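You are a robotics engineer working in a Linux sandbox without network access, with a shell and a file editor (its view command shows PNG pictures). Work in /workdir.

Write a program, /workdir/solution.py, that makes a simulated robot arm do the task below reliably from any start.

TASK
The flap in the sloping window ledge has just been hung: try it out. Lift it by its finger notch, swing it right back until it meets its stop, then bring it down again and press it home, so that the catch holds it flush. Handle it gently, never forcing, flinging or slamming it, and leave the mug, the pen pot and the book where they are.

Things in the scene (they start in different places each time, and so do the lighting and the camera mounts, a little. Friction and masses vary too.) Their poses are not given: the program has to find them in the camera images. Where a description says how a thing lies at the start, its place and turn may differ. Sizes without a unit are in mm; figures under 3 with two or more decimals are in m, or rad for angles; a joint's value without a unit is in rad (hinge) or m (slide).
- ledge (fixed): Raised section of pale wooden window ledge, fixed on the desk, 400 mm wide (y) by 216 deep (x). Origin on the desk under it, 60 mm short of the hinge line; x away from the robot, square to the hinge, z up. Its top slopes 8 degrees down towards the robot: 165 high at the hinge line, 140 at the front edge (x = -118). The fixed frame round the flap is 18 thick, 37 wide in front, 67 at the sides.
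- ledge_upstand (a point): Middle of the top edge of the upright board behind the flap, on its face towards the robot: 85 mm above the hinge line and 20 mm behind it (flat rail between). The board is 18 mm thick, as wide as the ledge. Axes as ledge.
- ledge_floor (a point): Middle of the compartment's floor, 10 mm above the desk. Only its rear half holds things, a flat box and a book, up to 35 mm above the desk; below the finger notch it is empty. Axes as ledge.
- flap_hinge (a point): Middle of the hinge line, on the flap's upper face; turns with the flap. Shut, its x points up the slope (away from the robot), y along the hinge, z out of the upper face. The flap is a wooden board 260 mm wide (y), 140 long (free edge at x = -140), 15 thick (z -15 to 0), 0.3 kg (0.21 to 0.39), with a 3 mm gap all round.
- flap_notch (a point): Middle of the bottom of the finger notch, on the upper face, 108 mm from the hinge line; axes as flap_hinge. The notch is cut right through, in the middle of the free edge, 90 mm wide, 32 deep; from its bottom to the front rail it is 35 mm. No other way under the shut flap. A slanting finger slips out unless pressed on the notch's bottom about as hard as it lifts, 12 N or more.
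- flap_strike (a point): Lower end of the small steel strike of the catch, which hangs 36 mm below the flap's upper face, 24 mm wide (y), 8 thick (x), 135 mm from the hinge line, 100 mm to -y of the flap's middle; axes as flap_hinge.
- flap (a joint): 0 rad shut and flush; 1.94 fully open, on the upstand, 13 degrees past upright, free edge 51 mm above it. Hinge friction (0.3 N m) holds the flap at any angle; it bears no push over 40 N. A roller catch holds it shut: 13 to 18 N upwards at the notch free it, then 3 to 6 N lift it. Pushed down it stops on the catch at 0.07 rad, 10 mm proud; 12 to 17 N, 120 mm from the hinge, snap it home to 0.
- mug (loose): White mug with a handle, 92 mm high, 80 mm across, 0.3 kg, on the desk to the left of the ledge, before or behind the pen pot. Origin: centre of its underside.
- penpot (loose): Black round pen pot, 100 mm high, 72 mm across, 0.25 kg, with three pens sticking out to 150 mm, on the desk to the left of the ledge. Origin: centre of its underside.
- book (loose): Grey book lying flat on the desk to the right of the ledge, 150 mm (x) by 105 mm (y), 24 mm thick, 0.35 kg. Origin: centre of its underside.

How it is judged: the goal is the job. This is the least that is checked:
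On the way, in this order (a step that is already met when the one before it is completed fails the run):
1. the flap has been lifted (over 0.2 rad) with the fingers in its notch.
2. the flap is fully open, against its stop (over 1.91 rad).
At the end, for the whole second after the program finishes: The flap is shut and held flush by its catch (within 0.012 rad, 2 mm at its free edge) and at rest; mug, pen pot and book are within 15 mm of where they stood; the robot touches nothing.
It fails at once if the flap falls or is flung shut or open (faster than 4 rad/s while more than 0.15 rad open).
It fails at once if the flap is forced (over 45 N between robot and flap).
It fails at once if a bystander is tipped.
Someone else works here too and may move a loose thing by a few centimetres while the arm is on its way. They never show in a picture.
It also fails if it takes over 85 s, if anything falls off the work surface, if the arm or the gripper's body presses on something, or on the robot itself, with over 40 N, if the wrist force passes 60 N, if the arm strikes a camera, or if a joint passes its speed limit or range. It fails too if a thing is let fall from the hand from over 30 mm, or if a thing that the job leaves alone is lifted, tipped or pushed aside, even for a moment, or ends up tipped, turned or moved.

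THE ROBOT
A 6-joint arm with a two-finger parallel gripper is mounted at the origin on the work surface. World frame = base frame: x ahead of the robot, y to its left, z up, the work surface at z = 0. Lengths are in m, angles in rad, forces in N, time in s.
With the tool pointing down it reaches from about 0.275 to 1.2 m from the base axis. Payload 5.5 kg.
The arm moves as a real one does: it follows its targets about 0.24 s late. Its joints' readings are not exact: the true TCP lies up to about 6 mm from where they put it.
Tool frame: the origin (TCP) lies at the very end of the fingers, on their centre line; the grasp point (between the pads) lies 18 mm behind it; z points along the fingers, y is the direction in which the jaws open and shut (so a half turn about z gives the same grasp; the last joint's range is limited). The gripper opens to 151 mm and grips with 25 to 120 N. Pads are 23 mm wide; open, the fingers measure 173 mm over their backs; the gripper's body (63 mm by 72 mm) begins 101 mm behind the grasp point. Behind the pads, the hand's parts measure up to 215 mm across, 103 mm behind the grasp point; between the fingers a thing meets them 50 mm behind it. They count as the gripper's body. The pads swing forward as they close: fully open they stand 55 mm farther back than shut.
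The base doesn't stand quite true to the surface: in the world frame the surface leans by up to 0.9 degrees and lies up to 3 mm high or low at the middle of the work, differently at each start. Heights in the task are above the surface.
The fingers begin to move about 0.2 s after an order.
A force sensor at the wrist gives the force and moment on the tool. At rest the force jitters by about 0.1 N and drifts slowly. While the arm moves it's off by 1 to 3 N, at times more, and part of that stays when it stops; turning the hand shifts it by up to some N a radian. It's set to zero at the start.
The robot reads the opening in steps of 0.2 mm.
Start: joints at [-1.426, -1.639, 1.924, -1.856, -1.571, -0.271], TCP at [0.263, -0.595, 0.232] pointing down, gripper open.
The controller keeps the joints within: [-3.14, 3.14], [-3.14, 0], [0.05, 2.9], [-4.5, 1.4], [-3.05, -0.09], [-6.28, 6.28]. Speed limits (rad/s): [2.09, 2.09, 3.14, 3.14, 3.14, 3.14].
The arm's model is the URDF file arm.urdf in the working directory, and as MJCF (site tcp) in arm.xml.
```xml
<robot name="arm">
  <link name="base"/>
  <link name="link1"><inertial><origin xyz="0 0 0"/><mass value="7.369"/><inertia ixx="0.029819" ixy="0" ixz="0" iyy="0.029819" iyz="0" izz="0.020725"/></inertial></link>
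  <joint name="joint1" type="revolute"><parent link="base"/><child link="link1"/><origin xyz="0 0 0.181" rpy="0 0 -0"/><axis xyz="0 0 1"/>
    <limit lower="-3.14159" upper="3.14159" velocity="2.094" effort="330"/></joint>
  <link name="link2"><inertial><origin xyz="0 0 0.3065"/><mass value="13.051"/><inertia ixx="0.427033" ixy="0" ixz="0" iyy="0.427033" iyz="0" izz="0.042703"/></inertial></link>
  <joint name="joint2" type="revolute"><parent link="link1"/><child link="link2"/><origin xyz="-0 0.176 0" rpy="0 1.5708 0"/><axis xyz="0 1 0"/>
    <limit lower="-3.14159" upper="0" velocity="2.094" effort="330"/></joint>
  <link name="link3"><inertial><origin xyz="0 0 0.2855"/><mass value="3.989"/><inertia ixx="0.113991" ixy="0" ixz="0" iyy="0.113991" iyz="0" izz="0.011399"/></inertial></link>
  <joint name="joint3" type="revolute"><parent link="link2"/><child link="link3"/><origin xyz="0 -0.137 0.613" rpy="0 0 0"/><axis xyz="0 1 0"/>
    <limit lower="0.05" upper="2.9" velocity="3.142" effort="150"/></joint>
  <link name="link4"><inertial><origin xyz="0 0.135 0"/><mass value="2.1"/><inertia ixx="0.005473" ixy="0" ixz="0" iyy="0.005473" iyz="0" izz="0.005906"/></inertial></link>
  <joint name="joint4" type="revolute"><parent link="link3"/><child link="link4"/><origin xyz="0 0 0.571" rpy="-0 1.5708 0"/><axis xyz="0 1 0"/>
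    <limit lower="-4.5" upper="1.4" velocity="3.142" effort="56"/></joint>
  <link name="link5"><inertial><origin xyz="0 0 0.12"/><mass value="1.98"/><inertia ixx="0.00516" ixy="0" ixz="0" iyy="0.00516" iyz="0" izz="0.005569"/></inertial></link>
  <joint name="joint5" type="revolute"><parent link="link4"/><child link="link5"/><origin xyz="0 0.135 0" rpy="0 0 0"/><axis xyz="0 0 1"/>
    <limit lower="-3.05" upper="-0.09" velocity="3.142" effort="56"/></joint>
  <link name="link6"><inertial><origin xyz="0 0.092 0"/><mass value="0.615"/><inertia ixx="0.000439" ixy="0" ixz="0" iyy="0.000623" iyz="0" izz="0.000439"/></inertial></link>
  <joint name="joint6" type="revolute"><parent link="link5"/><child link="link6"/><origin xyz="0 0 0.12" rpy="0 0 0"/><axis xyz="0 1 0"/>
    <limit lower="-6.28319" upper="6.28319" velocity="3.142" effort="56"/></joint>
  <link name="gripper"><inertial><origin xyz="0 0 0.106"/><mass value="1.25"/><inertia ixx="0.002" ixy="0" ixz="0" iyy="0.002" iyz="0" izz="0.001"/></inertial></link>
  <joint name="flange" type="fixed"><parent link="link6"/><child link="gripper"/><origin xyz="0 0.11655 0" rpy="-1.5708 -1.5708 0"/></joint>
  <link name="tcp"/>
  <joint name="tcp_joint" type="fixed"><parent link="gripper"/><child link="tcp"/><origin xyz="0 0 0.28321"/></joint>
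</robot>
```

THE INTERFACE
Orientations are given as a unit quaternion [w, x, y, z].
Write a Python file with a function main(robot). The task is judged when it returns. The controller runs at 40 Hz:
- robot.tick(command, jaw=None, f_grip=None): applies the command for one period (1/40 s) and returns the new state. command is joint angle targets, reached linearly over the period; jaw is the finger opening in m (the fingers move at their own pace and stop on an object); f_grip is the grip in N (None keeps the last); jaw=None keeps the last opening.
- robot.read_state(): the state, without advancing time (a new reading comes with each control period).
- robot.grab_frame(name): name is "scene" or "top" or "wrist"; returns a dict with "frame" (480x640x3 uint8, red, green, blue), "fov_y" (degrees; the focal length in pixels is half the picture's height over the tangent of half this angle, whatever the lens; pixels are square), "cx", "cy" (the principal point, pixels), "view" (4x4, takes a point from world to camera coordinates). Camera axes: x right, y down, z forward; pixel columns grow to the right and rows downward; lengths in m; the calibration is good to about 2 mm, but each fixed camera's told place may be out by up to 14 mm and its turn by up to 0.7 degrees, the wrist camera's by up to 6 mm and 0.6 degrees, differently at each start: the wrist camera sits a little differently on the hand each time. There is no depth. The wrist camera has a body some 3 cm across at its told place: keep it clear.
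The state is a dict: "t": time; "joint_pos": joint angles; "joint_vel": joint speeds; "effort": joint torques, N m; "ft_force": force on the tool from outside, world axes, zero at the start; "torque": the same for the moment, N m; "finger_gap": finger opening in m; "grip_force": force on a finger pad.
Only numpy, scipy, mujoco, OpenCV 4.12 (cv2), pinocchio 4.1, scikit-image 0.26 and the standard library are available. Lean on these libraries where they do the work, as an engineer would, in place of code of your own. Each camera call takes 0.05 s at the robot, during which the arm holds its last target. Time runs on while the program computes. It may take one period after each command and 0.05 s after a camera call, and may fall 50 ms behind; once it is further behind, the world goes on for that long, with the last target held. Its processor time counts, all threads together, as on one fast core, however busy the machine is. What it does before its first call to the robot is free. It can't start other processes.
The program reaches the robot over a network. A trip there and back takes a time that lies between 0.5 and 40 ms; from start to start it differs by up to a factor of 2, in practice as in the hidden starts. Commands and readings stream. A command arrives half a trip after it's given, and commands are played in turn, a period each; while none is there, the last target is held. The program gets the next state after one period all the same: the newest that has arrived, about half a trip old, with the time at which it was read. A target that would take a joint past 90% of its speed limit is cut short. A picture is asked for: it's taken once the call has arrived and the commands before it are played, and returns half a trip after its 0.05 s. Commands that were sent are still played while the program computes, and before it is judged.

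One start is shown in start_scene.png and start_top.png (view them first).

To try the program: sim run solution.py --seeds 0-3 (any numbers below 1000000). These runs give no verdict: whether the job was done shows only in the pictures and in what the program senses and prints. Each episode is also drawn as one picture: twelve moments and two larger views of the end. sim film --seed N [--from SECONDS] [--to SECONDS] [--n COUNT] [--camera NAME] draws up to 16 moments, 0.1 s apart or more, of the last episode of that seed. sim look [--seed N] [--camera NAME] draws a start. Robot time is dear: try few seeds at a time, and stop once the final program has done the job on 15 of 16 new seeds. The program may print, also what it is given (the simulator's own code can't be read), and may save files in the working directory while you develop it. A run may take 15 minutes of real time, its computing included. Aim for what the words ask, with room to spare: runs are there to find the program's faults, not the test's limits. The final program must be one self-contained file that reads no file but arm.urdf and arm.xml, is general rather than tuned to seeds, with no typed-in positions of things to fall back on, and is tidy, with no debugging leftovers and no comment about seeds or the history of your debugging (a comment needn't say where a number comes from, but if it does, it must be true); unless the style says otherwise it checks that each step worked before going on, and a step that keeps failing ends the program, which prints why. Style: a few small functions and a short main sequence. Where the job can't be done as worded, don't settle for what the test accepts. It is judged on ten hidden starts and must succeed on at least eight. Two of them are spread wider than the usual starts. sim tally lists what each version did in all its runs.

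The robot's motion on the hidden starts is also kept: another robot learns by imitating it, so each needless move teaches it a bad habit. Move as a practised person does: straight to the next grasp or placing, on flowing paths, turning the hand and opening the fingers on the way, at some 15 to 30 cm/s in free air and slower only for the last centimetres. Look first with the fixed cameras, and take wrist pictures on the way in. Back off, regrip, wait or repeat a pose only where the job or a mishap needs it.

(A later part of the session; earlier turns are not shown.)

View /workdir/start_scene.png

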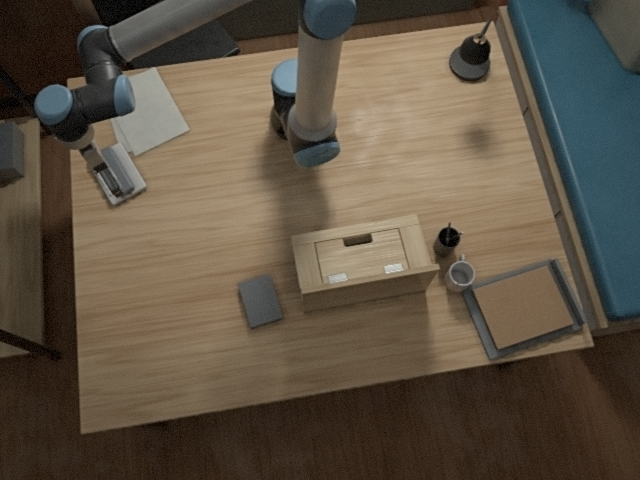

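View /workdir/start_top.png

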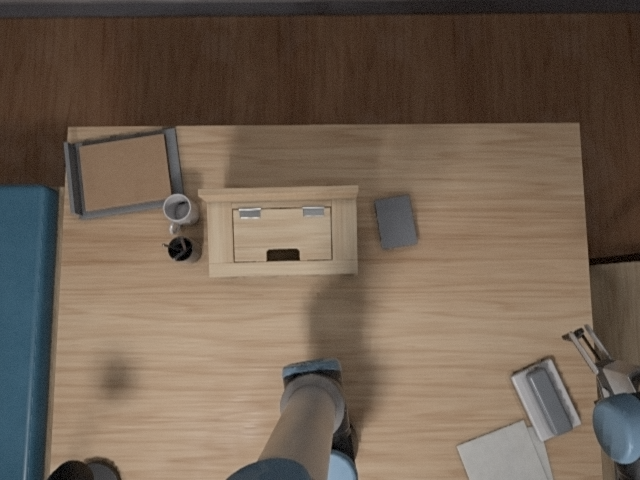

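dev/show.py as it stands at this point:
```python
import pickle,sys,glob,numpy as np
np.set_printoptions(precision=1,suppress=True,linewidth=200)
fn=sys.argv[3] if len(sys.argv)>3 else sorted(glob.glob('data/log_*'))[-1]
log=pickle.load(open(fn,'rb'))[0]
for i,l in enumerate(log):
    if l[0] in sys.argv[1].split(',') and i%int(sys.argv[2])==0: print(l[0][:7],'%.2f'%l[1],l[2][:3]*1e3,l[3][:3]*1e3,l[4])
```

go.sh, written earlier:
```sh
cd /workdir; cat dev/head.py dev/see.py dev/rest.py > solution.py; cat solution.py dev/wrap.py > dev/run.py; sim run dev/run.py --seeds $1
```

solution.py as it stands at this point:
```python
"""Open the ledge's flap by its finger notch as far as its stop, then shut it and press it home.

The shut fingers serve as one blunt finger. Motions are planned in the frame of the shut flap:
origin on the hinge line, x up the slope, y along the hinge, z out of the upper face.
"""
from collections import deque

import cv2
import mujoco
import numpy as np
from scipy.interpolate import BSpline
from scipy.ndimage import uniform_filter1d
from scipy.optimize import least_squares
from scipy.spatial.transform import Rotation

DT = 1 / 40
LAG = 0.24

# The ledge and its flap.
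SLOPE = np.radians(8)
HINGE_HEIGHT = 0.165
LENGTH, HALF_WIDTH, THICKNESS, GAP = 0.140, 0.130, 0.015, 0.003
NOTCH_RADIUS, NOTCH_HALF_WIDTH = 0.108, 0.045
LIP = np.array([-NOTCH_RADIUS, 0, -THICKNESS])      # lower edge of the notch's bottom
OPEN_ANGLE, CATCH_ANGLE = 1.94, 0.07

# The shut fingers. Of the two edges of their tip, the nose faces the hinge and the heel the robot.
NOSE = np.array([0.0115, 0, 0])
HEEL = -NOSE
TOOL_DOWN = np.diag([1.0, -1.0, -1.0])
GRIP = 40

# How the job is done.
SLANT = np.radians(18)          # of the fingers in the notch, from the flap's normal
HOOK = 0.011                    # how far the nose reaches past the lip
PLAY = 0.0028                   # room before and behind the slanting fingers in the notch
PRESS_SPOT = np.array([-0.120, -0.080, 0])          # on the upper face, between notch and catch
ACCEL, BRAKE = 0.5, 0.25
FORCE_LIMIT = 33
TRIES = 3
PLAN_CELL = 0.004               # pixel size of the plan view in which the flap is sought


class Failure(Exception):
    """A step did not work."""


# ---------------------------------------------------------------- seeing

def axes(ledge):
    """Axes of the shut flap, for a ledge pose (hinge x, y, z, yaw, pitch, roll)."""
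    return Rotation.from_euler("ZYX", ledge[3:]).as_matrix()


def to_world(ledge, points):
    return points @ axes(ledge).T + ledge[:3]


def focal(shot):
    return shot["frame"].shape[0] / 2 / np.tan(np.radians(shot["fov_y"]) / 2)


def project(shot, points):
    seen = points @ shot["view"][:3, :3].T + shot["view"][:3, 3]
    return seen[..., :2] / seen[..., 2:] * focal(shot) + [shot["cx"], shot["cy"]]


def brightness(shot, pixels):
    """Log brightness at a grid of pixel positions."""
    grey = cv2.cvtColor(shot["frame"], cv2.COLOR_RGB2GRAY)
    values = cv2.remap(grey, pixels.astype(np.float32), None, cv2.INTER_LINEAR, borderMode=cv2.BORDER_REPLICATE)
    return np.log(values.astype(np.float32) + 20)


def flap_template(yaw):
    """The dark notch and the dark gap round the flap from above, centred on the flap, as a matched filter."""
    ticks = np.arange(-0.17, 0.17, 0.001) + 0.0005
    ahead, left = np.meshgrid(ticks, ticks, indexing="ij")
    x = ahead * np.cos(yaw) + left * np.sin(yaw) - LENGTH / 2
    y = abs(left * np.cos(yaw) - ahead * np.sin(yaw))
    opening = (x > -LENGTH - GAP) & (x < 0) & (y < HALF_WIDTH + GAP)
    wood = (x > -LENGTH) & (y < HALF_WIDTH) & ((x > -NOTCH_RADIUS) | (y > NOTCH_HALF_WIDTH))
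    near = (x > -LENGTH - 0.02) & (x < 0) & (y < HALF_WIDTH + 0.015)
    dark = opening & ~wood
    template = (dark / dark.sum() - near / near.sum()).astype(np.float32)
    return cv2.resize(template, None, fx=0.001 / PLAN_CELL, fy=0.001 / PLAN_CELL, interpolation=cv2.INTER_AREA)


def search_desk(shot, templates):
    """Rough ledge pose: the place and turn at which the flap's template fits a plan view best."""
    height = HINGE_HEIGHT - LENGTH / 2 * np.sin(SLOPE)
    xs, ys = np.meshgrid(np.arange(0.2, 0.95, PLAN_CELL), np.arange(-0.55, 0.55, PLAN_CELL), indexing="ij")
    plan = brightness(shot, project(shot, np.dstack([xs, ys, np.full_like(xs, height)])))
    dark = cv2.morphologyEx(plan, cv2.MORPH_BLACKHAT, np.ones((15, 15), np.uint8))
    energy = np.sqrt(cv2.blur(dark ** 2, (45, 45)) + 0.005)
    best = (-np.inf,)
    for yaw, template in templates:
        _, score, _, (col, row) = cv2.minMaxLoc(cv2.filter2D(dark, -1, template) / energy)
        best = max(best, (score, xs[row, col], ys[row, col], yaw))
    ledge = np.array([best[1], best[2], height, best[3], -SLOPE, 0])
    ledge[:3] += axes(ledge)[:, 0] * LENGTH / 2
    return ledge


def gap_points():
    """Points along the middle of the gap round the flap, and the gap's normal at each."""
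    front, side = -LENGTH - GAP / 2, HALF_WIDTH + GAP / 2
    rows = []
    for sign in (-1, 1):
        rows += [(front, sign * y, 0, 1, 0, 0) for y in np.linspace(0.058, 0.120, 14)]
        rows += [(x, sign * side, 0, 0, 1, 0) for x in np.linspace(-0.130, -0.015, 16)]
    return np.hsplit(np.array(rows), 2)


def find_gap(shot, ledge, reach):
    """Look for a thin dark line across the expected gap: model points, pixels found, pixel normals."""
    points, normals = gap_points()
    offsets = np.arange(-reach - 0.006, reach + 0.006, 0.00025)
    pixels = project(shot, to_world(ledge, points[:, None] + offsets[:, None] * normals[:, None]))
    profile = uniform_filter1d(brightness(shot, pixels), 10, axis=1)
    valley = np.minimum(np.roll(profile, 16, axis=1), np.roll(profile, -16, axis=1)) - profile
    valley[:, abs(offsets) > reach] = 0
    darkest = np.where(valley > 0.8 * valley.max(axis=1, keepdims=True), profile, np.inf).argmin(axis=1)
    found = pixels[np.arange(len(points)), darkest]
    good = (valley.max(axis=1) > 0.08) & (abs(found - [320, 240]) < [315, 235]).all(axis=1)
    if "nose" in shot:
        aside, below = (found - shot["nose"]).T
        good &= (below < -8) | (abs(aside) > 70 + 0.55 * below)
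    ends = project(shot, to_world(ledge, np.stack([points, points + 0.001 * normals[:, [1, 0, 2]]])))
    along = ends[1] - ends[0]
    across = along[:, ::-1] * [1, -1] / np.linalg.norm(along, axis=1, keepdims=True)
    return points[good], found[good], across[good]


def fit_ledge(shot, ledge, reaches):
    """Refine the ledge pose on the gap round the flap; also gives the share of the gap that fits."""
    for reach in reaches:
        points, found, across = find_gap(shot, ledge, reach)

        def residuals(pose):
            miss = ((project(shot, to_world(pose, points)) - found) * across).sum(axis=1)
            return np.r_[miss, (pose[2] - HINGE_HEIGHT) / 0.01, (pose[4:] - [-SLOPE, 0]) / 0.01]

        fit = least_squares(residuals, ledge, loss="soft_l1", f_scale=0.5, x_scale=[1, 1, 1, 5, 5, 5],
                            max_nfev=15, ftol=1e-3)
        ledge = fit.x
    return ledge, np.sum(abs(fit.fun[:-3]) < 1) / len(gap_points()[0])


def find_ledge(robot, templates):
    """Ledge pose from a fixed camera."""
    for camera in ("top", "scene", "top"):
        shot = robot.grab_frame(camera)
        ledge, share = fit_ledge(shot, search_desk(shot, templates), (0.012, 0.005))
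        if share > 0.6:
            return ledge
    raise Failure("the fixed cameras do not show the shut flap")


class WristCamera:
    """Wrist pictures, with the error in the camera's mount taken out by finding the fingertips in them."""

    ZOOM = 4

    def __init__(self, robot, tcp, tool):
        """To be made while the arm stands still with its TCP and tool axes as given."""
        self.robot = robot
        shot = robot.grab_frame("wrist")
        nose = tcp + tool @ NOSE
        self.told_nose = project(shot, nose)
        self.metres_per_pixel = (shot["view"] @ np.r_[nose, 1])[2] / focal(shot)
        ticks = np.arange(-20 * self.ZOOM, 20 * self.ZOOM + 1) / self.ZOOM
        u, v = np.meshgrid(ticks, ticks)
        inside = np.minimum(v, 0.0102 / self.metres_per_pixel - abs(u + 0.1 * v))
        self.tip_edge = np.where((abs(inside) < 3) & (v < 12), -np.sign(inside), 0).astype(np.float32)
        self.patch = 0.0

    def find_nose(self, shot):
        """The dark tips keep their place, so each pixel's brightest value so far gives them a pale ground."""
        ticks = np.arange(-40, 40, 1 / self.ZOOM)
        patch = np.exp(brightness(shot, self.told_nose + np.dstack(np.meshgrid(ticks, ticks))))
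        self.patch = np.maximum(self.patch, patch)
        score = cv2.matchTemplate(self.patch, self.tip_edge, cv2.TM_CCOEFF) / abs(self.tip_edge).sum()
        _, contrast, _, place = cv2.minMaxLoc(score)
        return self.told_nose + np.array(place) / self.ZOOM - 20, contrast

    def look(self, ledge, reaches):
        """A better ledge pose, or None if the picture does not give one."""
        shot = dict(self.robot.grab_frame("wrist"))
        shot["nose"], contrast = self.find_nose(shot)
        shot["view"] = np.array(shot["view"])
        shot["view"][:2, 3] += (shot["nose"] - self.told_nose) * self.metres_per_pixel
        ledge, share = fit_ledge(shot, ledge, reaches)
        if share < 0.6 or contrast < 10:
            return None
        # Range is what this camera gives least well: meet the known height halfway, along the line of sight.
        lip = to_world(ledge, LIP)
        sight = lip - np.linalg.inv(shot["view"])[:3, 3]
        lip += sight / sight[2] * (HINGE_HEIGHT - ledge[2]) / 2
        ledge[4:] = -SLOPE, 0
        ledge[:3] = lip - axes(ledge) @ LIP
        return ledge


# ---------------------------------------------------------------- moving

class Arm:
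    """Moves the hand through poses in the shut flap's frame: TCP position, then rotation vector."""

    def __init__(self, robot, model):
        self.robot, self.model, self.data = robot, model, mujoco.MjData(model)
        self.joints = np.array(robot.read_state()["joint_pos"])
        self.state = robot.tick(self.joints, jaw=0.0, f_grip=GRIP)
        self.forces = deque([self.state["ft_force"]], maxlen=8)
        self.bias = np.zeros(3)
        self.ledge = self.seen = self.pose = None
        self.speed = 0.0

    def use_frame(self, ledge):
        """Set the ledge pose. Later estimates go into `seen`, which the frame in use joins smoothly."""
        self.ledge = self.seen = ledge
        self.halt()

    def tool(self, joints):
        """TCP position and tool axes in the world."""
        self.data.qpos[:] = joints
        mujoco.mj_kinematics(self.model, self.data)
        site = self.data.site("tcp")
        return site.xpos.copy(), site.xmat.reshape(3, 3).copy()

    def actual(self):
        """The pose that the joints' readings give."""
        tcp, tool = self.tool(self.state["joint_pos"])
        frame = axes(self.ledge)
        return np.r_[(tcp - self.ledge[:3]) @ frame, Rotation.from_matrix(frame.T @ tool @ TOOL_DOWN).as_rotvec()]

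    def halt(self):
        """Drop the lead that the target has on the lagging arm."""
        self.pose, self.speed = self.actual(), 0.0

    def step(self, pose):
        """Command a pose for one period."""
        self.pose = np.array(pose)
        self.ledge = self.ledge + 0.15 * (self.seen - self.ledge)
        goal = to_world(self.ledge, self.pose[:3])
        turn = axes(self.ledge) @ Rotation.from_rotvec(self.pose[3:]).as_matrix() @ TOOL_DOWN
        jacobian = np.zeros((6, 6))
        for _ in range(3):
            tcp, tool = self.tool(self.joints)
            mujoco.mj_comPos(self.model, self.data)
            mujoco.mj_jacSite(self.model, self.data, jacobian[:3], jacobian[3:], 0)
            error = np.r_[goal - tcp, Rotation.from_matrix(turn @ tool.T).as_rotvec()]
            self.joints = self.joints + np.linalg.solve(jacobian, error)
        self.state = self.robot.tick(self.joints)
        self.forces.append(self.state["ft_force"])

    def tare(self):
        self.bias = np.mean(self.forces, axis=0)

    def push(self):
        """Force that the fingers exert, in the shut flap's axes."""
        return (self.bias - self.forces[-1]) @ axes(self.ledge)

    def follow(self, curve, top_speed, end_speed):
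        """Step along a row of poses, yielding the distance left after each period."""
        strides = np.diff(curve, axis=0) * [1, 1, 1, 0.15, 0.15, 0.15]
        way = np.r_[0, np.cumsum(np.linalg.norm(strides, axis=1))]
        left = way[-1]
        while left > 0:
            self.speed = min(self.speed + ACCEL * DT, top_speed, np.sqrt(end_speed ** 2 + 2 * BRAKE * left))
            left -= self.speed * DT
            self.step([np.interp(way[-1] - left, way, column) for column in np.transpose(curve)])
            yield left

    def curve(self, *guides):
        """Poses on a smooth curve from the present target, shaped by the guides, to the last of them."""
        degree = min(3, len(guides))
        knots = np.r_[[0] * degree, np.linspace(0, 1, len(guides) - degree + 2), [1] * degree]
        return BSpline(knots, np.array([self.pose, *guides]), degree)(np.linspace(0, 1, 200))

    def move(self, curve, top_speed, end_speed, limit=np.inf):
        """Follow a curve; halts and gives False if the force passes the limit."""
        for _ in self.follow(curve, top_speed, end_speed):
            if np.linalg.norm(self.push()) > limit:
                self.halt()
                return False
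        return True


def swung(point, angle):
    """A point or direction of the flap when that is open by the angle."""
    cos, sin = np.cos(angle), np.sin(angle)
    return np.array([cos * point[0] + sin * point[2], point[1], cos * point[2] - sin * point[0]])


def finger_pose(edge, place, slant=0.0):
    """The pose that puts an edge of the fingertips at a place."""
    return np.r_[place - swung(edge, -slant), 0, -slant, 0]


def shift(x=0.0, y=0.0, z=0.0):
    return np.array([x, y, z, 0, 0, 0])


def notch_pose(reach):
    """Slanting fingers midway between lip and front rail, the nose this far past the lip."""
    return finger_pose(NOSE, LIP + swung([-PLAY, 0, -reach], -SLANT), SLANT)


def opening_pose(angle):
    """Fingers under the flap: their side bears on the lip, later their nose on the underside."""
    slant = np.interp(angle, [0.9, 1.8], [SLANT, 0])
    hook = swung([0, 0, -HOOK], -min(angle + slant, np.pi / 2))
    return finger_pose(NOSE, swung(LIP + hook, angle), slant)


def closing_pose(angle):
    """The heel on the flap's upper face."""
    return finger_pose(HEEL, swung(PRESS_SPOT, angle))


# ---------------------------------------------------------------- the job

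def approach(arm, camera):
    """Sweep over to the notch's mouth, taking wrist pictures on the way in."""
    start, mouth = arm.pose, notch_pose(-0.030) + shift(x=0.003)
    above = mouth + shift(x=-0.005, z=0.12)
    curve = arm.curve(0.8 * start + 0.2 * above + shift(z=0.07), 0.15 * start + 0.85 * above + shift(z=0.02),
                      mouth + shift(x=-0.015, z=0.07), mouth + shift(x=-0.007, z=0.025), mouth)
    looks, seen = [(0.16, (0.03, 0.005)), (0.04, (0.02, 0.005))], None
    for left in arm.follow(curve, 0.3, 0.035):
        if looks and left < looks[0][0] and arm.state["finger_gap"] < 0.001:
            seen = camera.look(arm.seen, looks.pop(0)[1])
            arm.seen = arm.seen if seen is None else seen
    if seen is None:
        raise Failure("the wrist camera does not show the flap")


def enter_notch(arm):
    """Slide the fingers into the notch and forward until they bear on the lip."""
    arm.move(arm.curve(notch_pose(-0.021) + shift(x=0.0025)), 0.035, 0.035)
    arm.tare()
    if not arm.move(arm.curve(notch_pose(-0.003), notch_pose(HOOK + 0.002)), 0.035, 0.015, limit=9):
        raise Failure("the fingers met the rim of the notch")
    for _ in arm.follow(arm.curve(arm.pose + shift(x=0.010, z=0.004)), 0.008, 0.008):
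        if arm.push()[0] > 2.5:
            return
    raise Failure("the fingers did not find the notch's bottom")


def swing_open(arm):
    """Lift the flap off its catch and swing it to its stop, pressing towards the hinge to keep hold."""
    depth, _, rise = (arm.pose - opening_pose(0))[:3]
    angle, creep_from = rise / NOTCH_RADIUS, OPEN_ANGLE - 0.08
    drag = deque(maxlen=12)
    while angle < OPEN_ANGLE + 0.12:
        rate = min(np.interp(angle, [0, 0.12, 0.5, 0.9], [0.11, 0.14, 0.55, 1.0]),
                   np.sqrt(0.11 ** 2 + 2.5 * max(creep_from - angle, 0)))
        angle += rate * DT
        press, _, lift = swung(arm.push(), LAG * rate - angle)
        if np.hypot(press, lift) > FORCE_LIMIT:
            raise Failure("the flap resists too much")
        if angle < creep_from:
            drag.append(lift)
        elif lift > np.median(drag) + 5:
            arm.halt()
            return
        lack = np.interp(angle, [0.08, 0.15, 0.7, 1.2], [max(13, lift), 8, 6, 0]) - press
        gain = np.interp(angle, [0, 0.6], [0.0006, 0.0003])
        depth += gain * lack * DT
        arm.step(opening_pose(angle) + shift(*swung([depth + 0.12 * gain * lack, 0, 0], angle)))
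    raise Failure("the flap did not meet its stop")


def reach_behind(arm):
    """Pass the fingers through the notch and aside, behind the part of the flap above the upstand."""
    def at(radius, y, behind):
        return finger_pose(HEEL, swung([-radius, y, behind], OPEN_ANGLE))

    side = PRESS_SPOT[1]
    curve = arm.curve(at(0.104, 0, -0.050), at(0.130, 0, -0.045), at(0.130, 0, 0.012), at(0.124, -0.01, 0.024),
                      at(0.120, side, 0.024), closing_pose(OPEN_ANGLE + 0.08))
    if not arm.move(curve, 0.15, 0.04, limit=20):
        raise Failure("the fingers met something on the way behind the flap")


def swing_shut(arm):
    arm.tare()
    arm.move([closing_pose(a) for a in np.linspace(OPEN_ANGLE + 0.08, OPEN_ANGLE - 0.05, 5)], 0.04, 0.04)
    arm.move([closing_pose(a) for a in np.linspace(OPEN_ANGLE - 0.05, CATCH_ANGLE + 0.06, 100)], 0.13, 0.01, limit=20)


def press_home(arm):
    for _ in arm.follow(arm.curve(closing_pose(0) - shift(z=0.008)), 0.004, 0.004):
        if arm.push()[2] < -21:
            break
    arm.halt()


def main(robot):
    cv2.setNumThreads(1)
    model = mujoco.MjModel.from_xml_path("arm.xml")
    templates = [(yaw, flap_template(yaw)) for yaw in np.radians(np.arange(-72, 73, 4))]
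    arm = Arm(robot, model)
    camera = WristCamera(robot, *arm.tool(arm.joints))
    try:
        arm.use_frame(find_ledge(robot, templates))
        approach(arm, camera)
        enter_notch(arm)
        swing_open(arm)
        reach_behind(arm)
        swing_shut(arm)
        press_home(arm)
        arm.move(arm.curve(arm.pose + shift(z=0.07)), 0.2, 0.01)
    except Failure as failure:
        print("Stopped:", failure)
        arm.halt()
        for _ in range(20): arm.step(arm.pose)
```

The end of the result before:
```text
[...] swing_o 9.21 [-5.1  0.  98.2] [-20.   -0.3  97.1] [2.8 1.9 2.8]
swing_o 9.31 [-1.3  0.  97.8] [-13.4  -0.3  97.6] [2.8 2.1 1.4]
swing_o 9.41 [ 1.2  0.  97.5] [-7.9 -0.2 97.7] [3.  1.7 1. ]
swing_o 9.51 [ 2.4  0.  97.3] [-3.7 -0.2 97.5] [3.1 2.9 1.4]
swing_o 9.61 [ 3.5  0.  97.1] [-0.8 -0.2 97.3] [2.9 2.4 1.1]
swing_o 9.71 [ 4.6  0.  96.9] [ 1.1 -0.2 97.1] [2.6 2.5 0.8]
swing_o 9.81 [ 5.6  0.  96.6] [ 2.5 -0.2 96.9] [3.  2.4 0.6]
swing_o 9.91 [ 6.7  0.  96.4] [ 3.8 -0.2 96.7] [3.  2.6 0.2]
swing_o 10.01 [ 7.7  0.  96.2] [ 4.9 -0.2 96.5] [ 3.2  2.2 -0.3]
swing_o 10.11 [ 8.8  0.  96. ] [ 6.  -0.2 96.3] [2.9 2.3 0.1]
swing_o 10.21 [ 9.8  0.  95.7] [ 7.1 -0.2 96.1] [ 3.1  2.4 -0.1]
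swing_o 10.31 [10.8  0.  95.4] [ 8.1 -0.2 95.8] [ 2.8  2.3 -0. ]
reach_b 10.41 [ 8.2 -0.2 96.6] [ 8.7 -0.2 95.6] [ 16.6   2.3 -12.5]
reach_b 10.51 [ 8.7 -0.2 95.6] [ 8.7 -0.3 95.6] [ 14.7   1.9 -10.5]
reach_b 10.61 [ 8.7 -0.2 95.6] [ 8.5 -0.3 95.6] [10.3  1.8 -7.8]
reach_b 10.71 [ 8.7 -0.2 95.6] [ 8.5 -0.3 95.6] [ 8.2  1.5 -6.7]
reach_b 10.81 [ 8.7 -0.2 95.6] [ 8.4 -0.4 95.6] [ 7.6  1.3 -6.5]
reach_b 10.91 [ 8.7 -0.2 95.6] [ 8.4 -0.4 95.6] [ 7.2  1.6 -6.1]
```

```bash
cd /workdir; python - <<'E'
s=open('dev/rest.py').read()
s=s.replace("shift(x=0.010, z=0.004)), 0.008, 0.008)","shift(x=0.007, z=0.006)), 0.008, 0.008)")
s=s.replace("notch_pose(HOOK + 0.002)","notch_pose(HOOK + 0.003)")
s=s.replace("OPEN_ANGLE - 0.08\n    drag","OPEN_ANGLE - 0.055\n    drag").replace("np.sqrt(0.11 ** 2 + 2.5","np.sqrt(0.06 ** 2 + 2.5").replace("np.median(drag) + 5","np.median(drag) + 4")
s=s.replace('''    side = PRESS_SPOT[1]
''','''    side = PRESS_SPOT[1]
    arm.speed = 0.02
    arm.move(arm.curve(arm.pose + shift(*swung([0, 0, -0.012], OPEN_ANGLE))), 0.06, 0.06)
''').replace("at(0.104, 0, -0.050), at(0.130, 0, -0.045)","at(0.102, 0, -0.056), at(0.130, 0, -0.050)")
open('dev/rest.py','w').write(s)
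E
sh dev/go.sh 3;  python dev/show.py swing_open,reach_behind,swing_shut 4; python dev/show.py press_home 2
```

```text
seed 3: ran (20.5 s, 0.19 s of it while the program computed)
  peaks (forces smoothed over 0.04 s; joint_speed as a share of its limit): {'wrist_N': 28.96, 'joint_speed': 0.24}
  printed:
    fit [ 0.4718 -0.2008  0.1401] [ 0.1699  0.1947 -0.1394 -0.0009] 1.0 None
    contrast 28.6 at [-0.2075 -0.1054  0.147 ] fit [ 0.4729 -0.1922  0.1364] [ 0.1676  0.2048 -0.1519  0.0008] 1.0 [294.1522 245.3052]
    contrast 28.0 at [-0.1479 -0.0148  0.0827] fit [ 0.4737 -0.1923  0.1362] [ 0.1674  0.205  -0.1531  0.0001] 0.92 [294.1522 245.3052]
    data/log_1799217451758.pkl
    approach      0.3-3.0 maxF 2.8 end [-132.    -0.6   24.4]
    enter_notch   3.1-4.8 maxF 3.8 end [-115.7    0.1  -31.2]
    swing_open    4.9-9.9 maxF 22.4 end [ 7.8  0.3 96.2]
    reach_behind  9.9-11.6 maxF 12.8 end [ 72.4 -67.3 105.8]
    swing_shut    11.6-13.8 maxF 4.3 end [-104.6  -80.2   27.2]
    press_home    13.8-19.1 maxF 30.9 end [-107.9  -80.5   58.3]
seed 3 drawn, picture: /workdir/pics/film_17_3.png
1 run
swing_o 4.95 [-113.2    0.   -28.8] [-115.4    0.1  -31.1] [8.3 1.8 3.9]
swing_o 5.05 [-113.6    0.   -27.6] [-115.2    0.3  -30.8] [12.5  4.8  9.6]
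swing_o 5.15 [-113.4    0.   -26.4] [-115.2    0.5  -30.3] [12.   8.1 15.9]
swing_o 5.25 [-113.7    0.   -25.2] [-115.3    0.4  -29.3] [15.   8.  13.9]
swing_o 5.35 [-114.2    0.   -23.9] [-115.3    0.4  -28.2] [17.3  6.8 11.6]
swing_o 5.45 [-114.7    0.   -22.6] [-115.5    0.3  -26.9] [18.1  5.3  8.2]
swing_o 5.55 [-115.     0.   -21.2] [-115.7    0.3  -25.4] [17.7  3.8  5.5]
swing_o 5.65 [-115.3    0.   -19.8] [-115.9    0.2  -23.9] [16.7  2.   2.4]
swing_o 5.75 [-115.4    0.   -18.3] [-116.2    0.3  -22.6] [13.3  2.8  5.4]
swing_o 5.85 [-115.5    0.   -16.9] [-116.3    0.3  -21.1] [12.4  2.6  5.4]
swing_o 5.95 [-115.7    0.   -15.3] [-116.5    0.3  -19.6] [11.7  2.4  5.2]
swing_o 6.05 [-115.8    0.   -13.6] [-116.5    0.3  -18.1] [11.4  2.4  4.6]
swing_o 6.15 [-115.9    0.   -11.8] [-116.6    0.3  -16.6] [10.6  2.1  4.9]
swing_o 6.25 [-115.9    0.    -9.7] [-116.7    0.3  -14.8] [9.8 1.8 4.4]
swing_o 6.35 [-115.8    0.    -7.4] [-116.7    0.3  -13. ] [9.1 1.3 4.8]
swing_o 6.45 [-115.6    0.    -4.9] [-116.7    0.3  -10.9] [8.9 1.8 4.3]
swing_o 6.55 [-115.3    0.    -2. ] [-116.6    0.3   -8.7] [9.2 1.3 4.3]
swing_o 6.65 [-114.9    0.     1.1] [-116.4    0.3   -6.2] [8.9 0.9 4.3]
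swing_o 6.75 [-114.4    0.     4.6] [-116.2    0.3   -3.5] [8.7 0.8 3.7]
swing_o 6.85 [-113.7    0.     8.4] [-115.8    0.3   -0.4] [9.6 0.8 3.9]
swing_o 6.95 [-112.8    0.    12.7] [-115.3    0.3    3. ] [9.6 0.3 3.6]
swing_o 7.05 [-111.5    0.    17.3] [-114.6    0.3    6.7] [9.1 0.1 3. ]
swing_o 7.15 [-109.8    0.    22.5] [-113.7    0.3   10.9] [ 9.2 -0.2  3.5]
swing_o 7.25 [-107.7    0.    28.1] [-112.5    0.3   15.4] [10.  -0.7  2.3]
swing_o 7.35 [-105.     0.    34.2] [-110.9    0.3   20.5] [10.9 -1.2  1.5]
swing_o 7.45 [-101.6    0.    40.9] [-108.9    0.3   25.9] [11.1 -1.8  0.7]
swing_o 7.55 [-97.2   0.   48. ] [-106.3    0.3   31.9] [11.6 -1.9  0.5]
swing_o 7.65 [-91.7   0.   55.7] [-102.9    0.2   38.5] [12.6 -2.6 -1.3]
swing_o 7.75 [-84.9   0.   63.7] [-98.7   0.2  45.5] [12.4 -3.6 -2. ]
swing_o 7.85 [-77.4   0.   71.5] [-93.4   0.2  53. ] [12.3 -2.6 -2.7]
swing_o 7.95 [-69.1   0.   78.5] [-87.2   0.3  60.8] [ 8.9 -3.8 -1.8]
swing_o 8.05 [-60.1   0.   84.4] [-80.1   0.4  68.4] [ 5.5 -2.1  0.5]
swing_o 8.15 [-50.5   0.   89.3] [-72.1   0.4  75.4] [ 4.5 -2.   1.1]
swing_o 8.25 [-40.6   0.   93.2] [-63.5   0.5  81.5] [ 4.7 -3.2  1.7]
swing_o 8.35 [-30.9   0.   96.1] [-54.2   0.5  86.7] [ 3.5 -3.   0.7]
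swing_o 8.45 [-22.1   0.   97.8] [-44.6   0.5  91. ] [ 3.6 -3.2  0.8]
swing_o 8.55 [-14.5   0.   98.5] [-35.2   0.4  94.1] [ 3.1 -2.7  1.6]
swing_o 8.65 [-8.1  0.  98.8] [-26.3   0.4  96.2] [ 3.  -3.6  0.8]
swing_o 8.75 [-3.   0.  98.5] [-18.4   0.4  97.4] [ 3.5 -3.1  1.9]
swing_o 8.85 [ 0.9  0.  98.1] [-11.5   0.3  97.9] [ 3.2 -2.5  1.3]
swing_o 8.95 [ 3.4  0.  97.7] [-5.9  0.3 97.9] [ 2.7 -2.1  1.4]
swing_o 9.05 [ 4.5  0.  97.4] [-1.6  0.3 97.7] [ 2.8 -2.3  1.6]
swing_o 9.15 [ 5.1  0.  97.3] [ 1.3  0.3 97.4] [ 2.8 -1.4  1. ]
swing_o 9.25 [ 5.7  0.  97.1] [ 3.   0.3 97.1] [ 3.3 -1.9  0.4]
swing_o 9.35 [ 6.2  0.  97. ] [ 4.2  0.3 97. ] [ 3.4 -1.9  0.4]
swing_o 9.45 [ 6.8  0.  96.8] [ 5.   0.3 96.8] [ 3.3 -1.6  0.1]
swing_o 9.55 [ 7.4  0.  96.7] [ 5.6  0.3 96.7] [ 3.2 -1.8 -0.1]
swing_o 9.65 [ 7.9  0.  96.6] [ 6.2  0.3 96.6] [ 3.2 -1.8  0. ]
swing_o 9.75 [ 8.5  0.  96.4] [ 6.8  0.3 96.4] [ 2.7 -1.9 -0.4]
swing_o 9.85 [ 9.1  0.  96.3] [ 7.4  0.3 96.3] [ 2.9 -1.9 -0.5]
reach_b 9.95 [ 7.   0.3 96.5] [ 7.8  0.3 96.2] [ 7.8 -2.8 -4.1]
reach_b 10.05 [ 1.8  0.3 98.5] [ 7.8  0.2 96.2] [ 6.6 -3.  -3.9]
reach_b 10.15 [ -3.4   0.3 100.5] [ 6.2  0.2 96.9] [-0.3  0.  -0.1]
reach_b 10.25 [ -2.6   0.1 109.6] [ 2.4  0.2 98.4] [0.1 0.4 0.2]
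reach_b 10.35 [  3.5   0.  121.9] [ -0.6   0.3 102. ] [ 1.  -0.   0.6]
reach_b 10.45 [ 16.2   0.  129.3] [ -0.2   0.3 109.5] [ 1.8 -0.1  0.4]
reach_b 10.55 [ 31.1  -0.  129.3] [  5.4  -0.  118.5] [ 1.1 -0.4 -1.2]
reach_b 10.65 [ 45.6  -0.4 125.5] [ 15.5  -0.3 124.8] [ 1.8 -0.1 -0.2]
reach_b 10.75 [ 59.5  -1.4 119.9] [ 28.1  -0.5 126.6] [-0.1 -0.7 -0.1]
reach_b 10.85 [ 71.8  -5.8 113.1] [ 41.6  -0.9 124.8] [-0.7 -0.7 -0. ]
reach_b 10.95 [ 76.2 -19.2 108.7] [ 55.   -2.5 120.5] [-0.7 -1.  -0.3]
reach_b 11.05 [ 77.1 -34.  106.7] [ 65.6  -8.1 115.3] [-0.6 -1.2 -0.5]
reach_b 11.15 [ 76.8 -48.9 105.5] [ 71.9 -18.2 111.1] [-0.6 -0.3  0.4]
reach_b 11.25 [ 75.4 -62.  105.1] [ 74.9 -30.9 108.3] [-0.  -1.1 -0.2]
reach_b 11.35 [ 72.5 -72.2 105.4] [ 75.8 -44.5 106.6] [-0.4 -0.2 -0.6]
reach_b 11.45 [ 68.  -78.5 106.6] [ 74.9 -57.  105.9] [ 0.6  0.2 -0.4]
reach_b 11.55 [ 63.6 -80.  108.1] [ 72.4 -67.3 105.8] [-0.2  0.5 -0.4]
swing_s 11.65 [ 60.  -80.  109.8] [ 68.7 -74.1 106.6] [-0.2  1.2  0.2]
swing_s 11.75 [ 56.3 -80.  111.3] [ 64.9 -77.5 107.9] [-0.1  0.2  0.4]
swing_s 11.85 [ 52.6 -80.  112.8] [ 61.1 -79.  109.3] [-0.1 -0.1  0.4]
swing_s 11.95 [ 49.2 -80.  113.9] [ 57.5 -79.4 110.8] [-2.6 -2.3  1.5]
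swing_s 12.05 [ 42.3 -80.  116. ] [ 53.8 -79.6 112.2] [-1.9 -1.4  1.5]
swing_s 12.15 [ 30.7 -80.  118.4] [ 49.4 -79.8 113.6] [-2.4 -1.2  1.3]
swing_s 12.25 [ 17.8 -80.  119.8] [ 42.3 -79.8 115.6] [-2.5 -1.4  0.6]
swing_s 12.35 [  4.8 -80.  119.8] [ 32.4 -79.9 117.6] [-2.6 -1.5  1.4]
swing_s 12.45 [ -8.1 -80.  118.4] [ 20.7 -80.  118.8] [-2.7 -1.2  1.7]
swing_s 12.55 [-20.8 -80.  115.6] [  8.4 -80.  119.1] [-2.5 -1.1  0.6]
swing_s 12.65 [-33.1 -80.  111.4] [ -4.2 -80.1 118.1] [-2.5 -1.2 -0. ]
swing_s 12.75 [-44.9 -80.  105.9] [-16.8 -80.1 115.7] [-2.5 -1.2  0.3]
swing_s 12.85 [-56.  -80.   99.2] [-29.1 -80.1 111.9] [-1.6 -1.6  0.1]
swing_s 12.95 [-66.3 -80.   91.3] [-40.9 -80.1 106.9] [-2.8 -2.1 -1. ]
swing_s 13.05 [-75.8 -80.   82.4] [-52.1 -80.2 100.6] [-1.6 -1.  -1.2]
swing_s 13.15 [-84.2 -80.   72.5] [-62.6 -80.2  93.1] [-1.7 -1.  -1. ]
swing_s 13.25 [-91.4 -80.   61.7] [-72.2 -80.2  84.5] [ 0.  -1.  -1.3]
swing_s 13.35 [-97.5 -80.   50.2] [-80.8 -80.2  74.9] [-0.6 -0.5 -2.8]
swing_s 13.45 [-102.1  -80.    38.7] [-88.3 -80.2  64.4] [-1.  -0.8 -1.5]
swing_s 13.55 [-104.9  -80.    29.1] [-94.6 -80.2  53.3] [ 0.3 -0.4  0. ]
swing_s 13.65 [-106.5  -80.    21.9] [-99.5 -80.2  42.5] [-1.5  0.  -0.2]
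swing_s 13.75 [-107.3  -80.    17.2] [-102.9  -80.2   33. ] [-0.5  0.8 -1.7]
press_h 13.85 [-107.5  -80.    15.5] [-105.1  -80.1   25.5] [-0.4  1.  -0.3]
press_h 13.90 [-107.5  -80.    15.3] [-105.8  -80.1   22.6] [-0.5  0.4 -0.2]
press_h 13.95 [-107.5  -80.    15.1] [-106.4  -80.1   20.3] [-0.4  0.  -0.6]
press_h 14.00 [-107.5  -80.    14.9] [-106.7  -80.    18.6] [-0.3 -0.3 -0.8]
press_h 14.05 [-107.5  -80.    14.7] [-107.   -80.    17.4] [-0.1 -0.4 -1.1]
press_h 14.10 [-107.5  -80.    14.5] [-107.1  -80.    16.6] [-0.3 -0.3 -0.8]
press_h 14.15 [-107.5  -80.    14.3] [-107.2  -80.    16. ] [-0.4 -0.1 -0.9]
press_h 14.20 [-107.6  -80.    14.1] [-107.3  -80.    15.5] [-0.6 -0.3 -0.5]
press_h 14.25 [-107.6  -80.    13.9] [-107.3  -80.    15.2] [-0.7 -0.3 -0.7]
press_h 14.30 [-107.6  -80.    13.7] [-107.4  -80.    14.9] [-0.9 -0.2 -0.9]
press_h 14.35 [-107.6  -80.    13.5] [-107.4  -80.    14.6] [-0.9  0.  -0.8]
press_h 14.40 [-107.6  -80.    13.3] [-107.4  -80.    14.3] [-0.7 -0.1 -0.8]
press_h 14.45 [-107.6  -80.    13.1] [-107.4  -80.    14.1] [-0.6 -0.4 -0.8]
press_h 14.50 [-107.6  -80.    12.9] [-107.4  -80.    13.9] [-0.7 -0.4 -0.8]
press_h 14.55 [-107.6  -80.    12.7] [-107.5  -80.    13.7] [-0.6 -0.4 -0.9]
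press_h 14.60 [-107.6  -80.    12.5] [-107.5  -80.    13.5] [-0.4 -0.4 -0.9]
press_h 14.65 [-107.6  -80.    12.3] [-107.5  -80.    13.3] [-0.5 -0.2 -0.9]
press_h 14.70 [-107.6  -80.    12.1] [-107.5  -80.    13.1] [-0.4 -0.6 -1. ]
press_h 14.75 [-107.6  -80.    11.9] [-107.5  -80.    12.9] [-0.4 -0.7 -0.9]
press_h 14.80 [-107.7  -80.    11.7] [-107.5  -80.    12.6] [-0.4 -0.3 -0.9]
press_h 14.85 [-107.7  -80.    11.5] [-107.5  -80.    12.5] [-0.1 -0.3 -1.1]
press_h 14.90 [-107.7  -80.    11.3] [-107.6  -80.    12.2] [-0.1 -0.3 -0.9]
press_h 14.95 [-107.7  -80.    11.1] [-107.6  -80.    12. ] [-0.3 -0.5 -1. ]
press_h 15.00 [-107.7  -80.    10.9] [-107.6  -80.    11.8] [-0.1 -0.5 -0.9]
press_h 15.05 [-107.7  -80.    10.7] [-107.6  -80.    11.6] [ 0.1 -0.1 -1. ]
press_h 15.10 [-107.7  -80.    10.5] [-107.6  -80.    11.4] [-0.  -0.2 -1.2]
press_h 15.15 [-107.7  -80.    10.3] [-107.6  -80.    11.2] [-0.3 -0.4 -1.1]
press_h 15.20 [-107.7  -80.    10.1] [-107.6  -80.    11. ] [-0.1 -0.2 -1. ]
press_h 15.25 [-107.7  -80.     9.9] [-107.6  -80.    10.8] [ 0.1 -0.4 -1.1]
press_h 15.30 [-107.7  -80.     9.7] [-107.7  -80.    10.6] [ 0.1 -0.2 -1.1]
press_h 15.35 [-107.7  -80.     9.5] [-107.7  -80.    10.4] [-0.  -0.4 -0.9]
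press_h 15.40 [-107.8  -80.     9.3] [-107.7  -80.    10.2] [ 0.  -0.4 -0.9]
press_h 15.45 [-107.8  -80.     9.1] [-107.7  -80.    10. ] [ 0.2 -0.3 -1.2]
press_h 15.50 [-107.8  -80.     8.9] [-107.7  -80.     9.8] [-0.1 -0.4 -1. ]
press_h 15.55 [-107.8  -80.     8.7] [-107.7  -80.     9.6] [-0.  -0.2 -0.7]
press_h 15.60 [-107.8  -80.     8.5] [-107.7  -80.     9.4] [ 0.1 -0.5 -0.7]
press_h 15.65 [-107.8  -80.     8.3] [-107.7  -80.     9.2] [-0.2 -0.4 -1.1]
press_h 15.70 [-107.8  -80.     8.1] [-107.7  -80.     9. ] [-0.2 -0.1 -1. ]
press_h 15.75 [-107.8  -80.     7.9] [-107.8  -80.     8.8] [ 0.  -0.2 -1. ]
press_h 15.80 [-107.8  -80.     7.7] [-107.8  -80.     8.6] [ 0.  -0.2 -0.9]
press_h 15.85 [-107.8  -80.     7.5] [-107.8  -80.     8.4] [ 0.2 -0.3 -1. ]
press_h 15.90 [-107.8  -80.     7.3] [-107.8  -80.     8.2] [ 0.4 -0.3 -1. ]
press_h 15.95 [-107.9  -80.     7.1] [-107.8  -80.     8. ] [ 0.2 -0.2 -1.1]
press_h 16.00 [-107.9  -80.     6.9] [-107.8  -80.     7.8] [ 0.1 -0.  -1.1]
press_h 16.05 [-107.9  -80.     6.7] [-107.8  -80.1    7.7] [ 0.8 -0.8 -3.7]
press_h 16.10 [-107.9  -80.     6.5] [-107.8  -80.1    7.6] [ 1.4 -2.1 -6.2]
press_h 16.15 [-107.9  -80.     6.3] [-107.8  -80.2    7.5] [ 2.  -3.1 -9. ]
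press_h 16.20 [-107.9  -80.     6.1] [-107.8  -80.2    7.4] [  2.7  -4.  -10.9]
press_h 16.25 [-107.9  -80.     5.9] [-107.8  -80.2    7.2] [  2.7  -4.1 -11.1]
press_h 16.30 [-107.9  -80.     5.7] [-107.8  -80.2    7.1] [  2.7  -4.  -11.2]
press_h 16.35 [-107.9  -80.     5.5] [-107.8  -80.2    6.9] [  2.7  -4.  -10.7]
press_h 16.40 [-107.9  -80.     5.3] [-107.8  -80.2    6.7] [  3.1  -3.9 -10.8]
press_h 16.45 [-107.9  -80.     5.1] [-107.8  -80.2    6.5] [  2.7  -4.  -10.6]
press_h 16.50 [-107.9  -80.     4.9] [-107.8  -80.2    6.3] [  2.8  -3.8 -10.4]
press_h 16.55 [-108.   -80.     4.7] [-107.8  -80.2    6. ] [  2.6  -3.7 -10. ]
press_h 16.60 [-108.   -80.     4.5] [-107.8  -80.2    5.8] [ 2.7 -3.9 -9.7]
press_h 16.65 [-108.   -80.     4.3] [-107.8  -80.2    5.6] [ 2.6 -3.6 -9.6]
press_h 16.70 [-108.   -80.     4.1] [-107.8  -80.2    5.4] [ 2.4 -3.3 -9.5]
press_h 16.75 [-108.   -80.     3.9] [-107.8  -80.2    5.2] [ 2.2 -3.1 -8.8]
press_h 16.80 [-108.   -80.     3.7] [-107.8  -80.2    5. ] [ 2.1 -3.2 -8.2]
press_h 16.85 [-108.   -80.     3.5] [-107.9  -80.2    4.8] [ 2.  -3.1 -8. ]
press_h 16.90 [-108.   -80.     3.3] [-107.9  -80.2    4.6] [ 1.9 -3.  -7.7]
press_h 16.95 [-108.   -80.     3.1] [-107.9  -80.2    4.4] [ 1.9 -3.  -7.7]
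press_h 17.00 [-108.   -80.     2.9] [-107.9  -80.2    4.1] [ 1.6 -2.7 -7.2]
press_h 17.05 [-108.   -80.     2.7] [-107.9  -80.2    3.9] [ 1.4 -2.7 -6.9]
press_h 17.10 [-108.1  -80.     2.5] [-107.9  -80.2    3.7] [ 1.2 -2.4 -6.4]
press_h 17.15 [-108.1  -80.     2.3] [-107.9  -80.2    3.5] [ 1.  -2.2 -5.9]
press_h 17.20 [-108.1  -80.     2.1] [-107.9  -80.2    3.3] [ 0.8 -2.2 -5.6]
press_h 17.25 [-108.1  -80.     1.9] [-107.9  -80.2    3.1] [ 0.8 -1.8 -5.1]
press_h 17.30 [-108.1  -80.     1.7] [-107.9  -80.1    2.9] [ 0.6 -1.6 -4.8]
press_h 17.35 [-108.1  -80.     1.5] [-107.9  -80.1    2.6] [ 0.4 -1.5 -4.5]
press_h 17.40 [-108.1  -80.     1.3] [-107.9  -80.1    2.4] [ 0.5 -1.4 -3.8]
press_h 17.45 [-108.1  -80.     1.1] [-107.9  -80.1    2.2] [ 0.2 -1.3 -3.5]
press_h 17.50 [-108.1  -80.     0.9] [-108.   -80.1    2. ] [ 0.1 -1.2 -3.2]
press_h 17.55 [-108.1  -80.     0.7] [-108.   -80.1    1.8] [ 0.1 -1.  -3. ]
press_h 17.60 [-108.1  -80.     0.5] [-108.   -80.1    1.6] [-0.3 -1.1 -2.8]
press_h 17.65 [-108.1  -80.     0.3] [-108.   -80.1    1.4] [-0.6 -0.6 -2.2]
press_h 17.70 [-108.2  -80.     0.1] [-108.   -80.1    1.1] [-0.9 -0.6 -1.7]
press_h 17.75 [-108.2  -80.    -0.1] [-108.   -80.1    0.9] [-0.8 -0.1 -1.2]
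press_h 17.80 [-108.2  -80.    -0.3] [-108.   -80.1    0.7] [-0.3 -0.2 -0.8]
press_h 17.85 [-108.2  -80.    -0.5] [-108.1  -80.     0.4] [ 0.2 -0.6 -0.4]
press_h 17.90 [-108.2  -80.    -0.7] [-108.1  -80.     0.2] [ 0.3 -0.1 -0.2]
press_h 17.95 [-108.2  -80.    -0.9] [-108.2  -80.    -0. ] [ 0.2 -0.3 -0.3]
press_h 18.00 [-108.2  -80.    -1.1] [-108.2  -80.    -0.2] [-0.1 -0.1 -0.3]
press_h 18.05 [-108.2  -80.    -1.3] [-108.1  -80.    -0.4] [ 1.1 -1.3 -4.3]
press_h 18.10 [-108.2  -80.    -1.5] [-108.1  -80.1   -0.4] [ 2.5 -3.1 -8.3]
press_h 18.15 [-108.2  -80.    -1.7] [-108.1  -80.2   -0.5] [  3.3  -4.4 -11.9]
press_h 18.20 [-108.2  -80.    -1.9] [-108.1  -80.2   -0.6] [  4.4  -6.1 -15.3]
press_h 18.25 [-108.2  -80.    -2.1] [-108.1  -80.2   -0.6] [  5.4  -7.7 -18.7]
press_h 18.30 [-108.3  -80.    -2.3] [-108.1  -80.3   -0.7] [  6.4  -9.6 -22.2]
press_h 18.35 [-108.1  -80.3    0.2] [-108.1  -80.3   -0.8] [  7.6 -11.2 -26.1]
press_h 18.40 [-108.1  -80.3    2.4] [-108.   -80.3   -0.8] [  7.9 -11.4 -25.6]
press_h 18.45 [-108.1  -80.3    5.9] [-108.1  -80.3   -0.6] [  4.5  -6.9 -13.3]
press_h 18.50 [-108.1  -80.3   10.6] [-108.2  -80.2   -0.1] [-0.3 -0.1  0.4]
press_h 18.55 [-108.1  -80.3   16.5] [-108.2  -80.1    1. ] [-0.4 -0.4  0.8]
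press_h 18.60 [-108.1  -80.3   23.7] [-108.2  -80.1    3.2] [-0.3 -0.5  0.7]
press_h 18.65 [-108.1  -80.3   31.1] [-108.2  -80.1    6.4] [ 0.2 -0.6  0.5]
press_h 18.70 [-108.1  -80.3   37.9] [-108.2  -80.1   10.7] [ 0.7 -1.2  1.3]
press_h 18.75 [-108.1  -80.3   44. ] [-108.2  -80.2   15.9] [ 0.6 -0.6  1. ]
press_h 18.80 [-108.1  -80.3   49.5] [-108.1  -80.3   21.7] [ 0.3 -0.2  0.1]
press_h 18.85 [-108.1  -80.3   54.3] [-108.   -80.4   27.8] [ 0.9  0.1 -0.4]
press_h 18.90 [-108.1  -80.3   58.5] [-108.   -80.5   33.9] [-0.4 -0.2 -0.2]
press_h 18.95 [-108.1  -80.3   62.1] [-108.   -80.5   39.7] [-0.4 -0.6 -0.8]
press_h 19.00 [-108.1  -80.3   64.9] [-107.9  -80.5   45.1] [ 0.2 -0.3 -0.7]
press_h 19.05 [-108.1  -80.3   67.2] [-107.9  -80.5   50. ] [ 0.1 -0.5 -0.6]
press_h 19.10 [-108.1  -80.3   68.7] [-107.9  -80.5   54.4] [ 0.5 -0.2 -0.3]
press_h 19.15 [-108.1  -80.3   69.3] [-107.9  -80.5   58.3] [-0.3 -0.2  0. ]
```

View /workdir/pics/film_17_3.png

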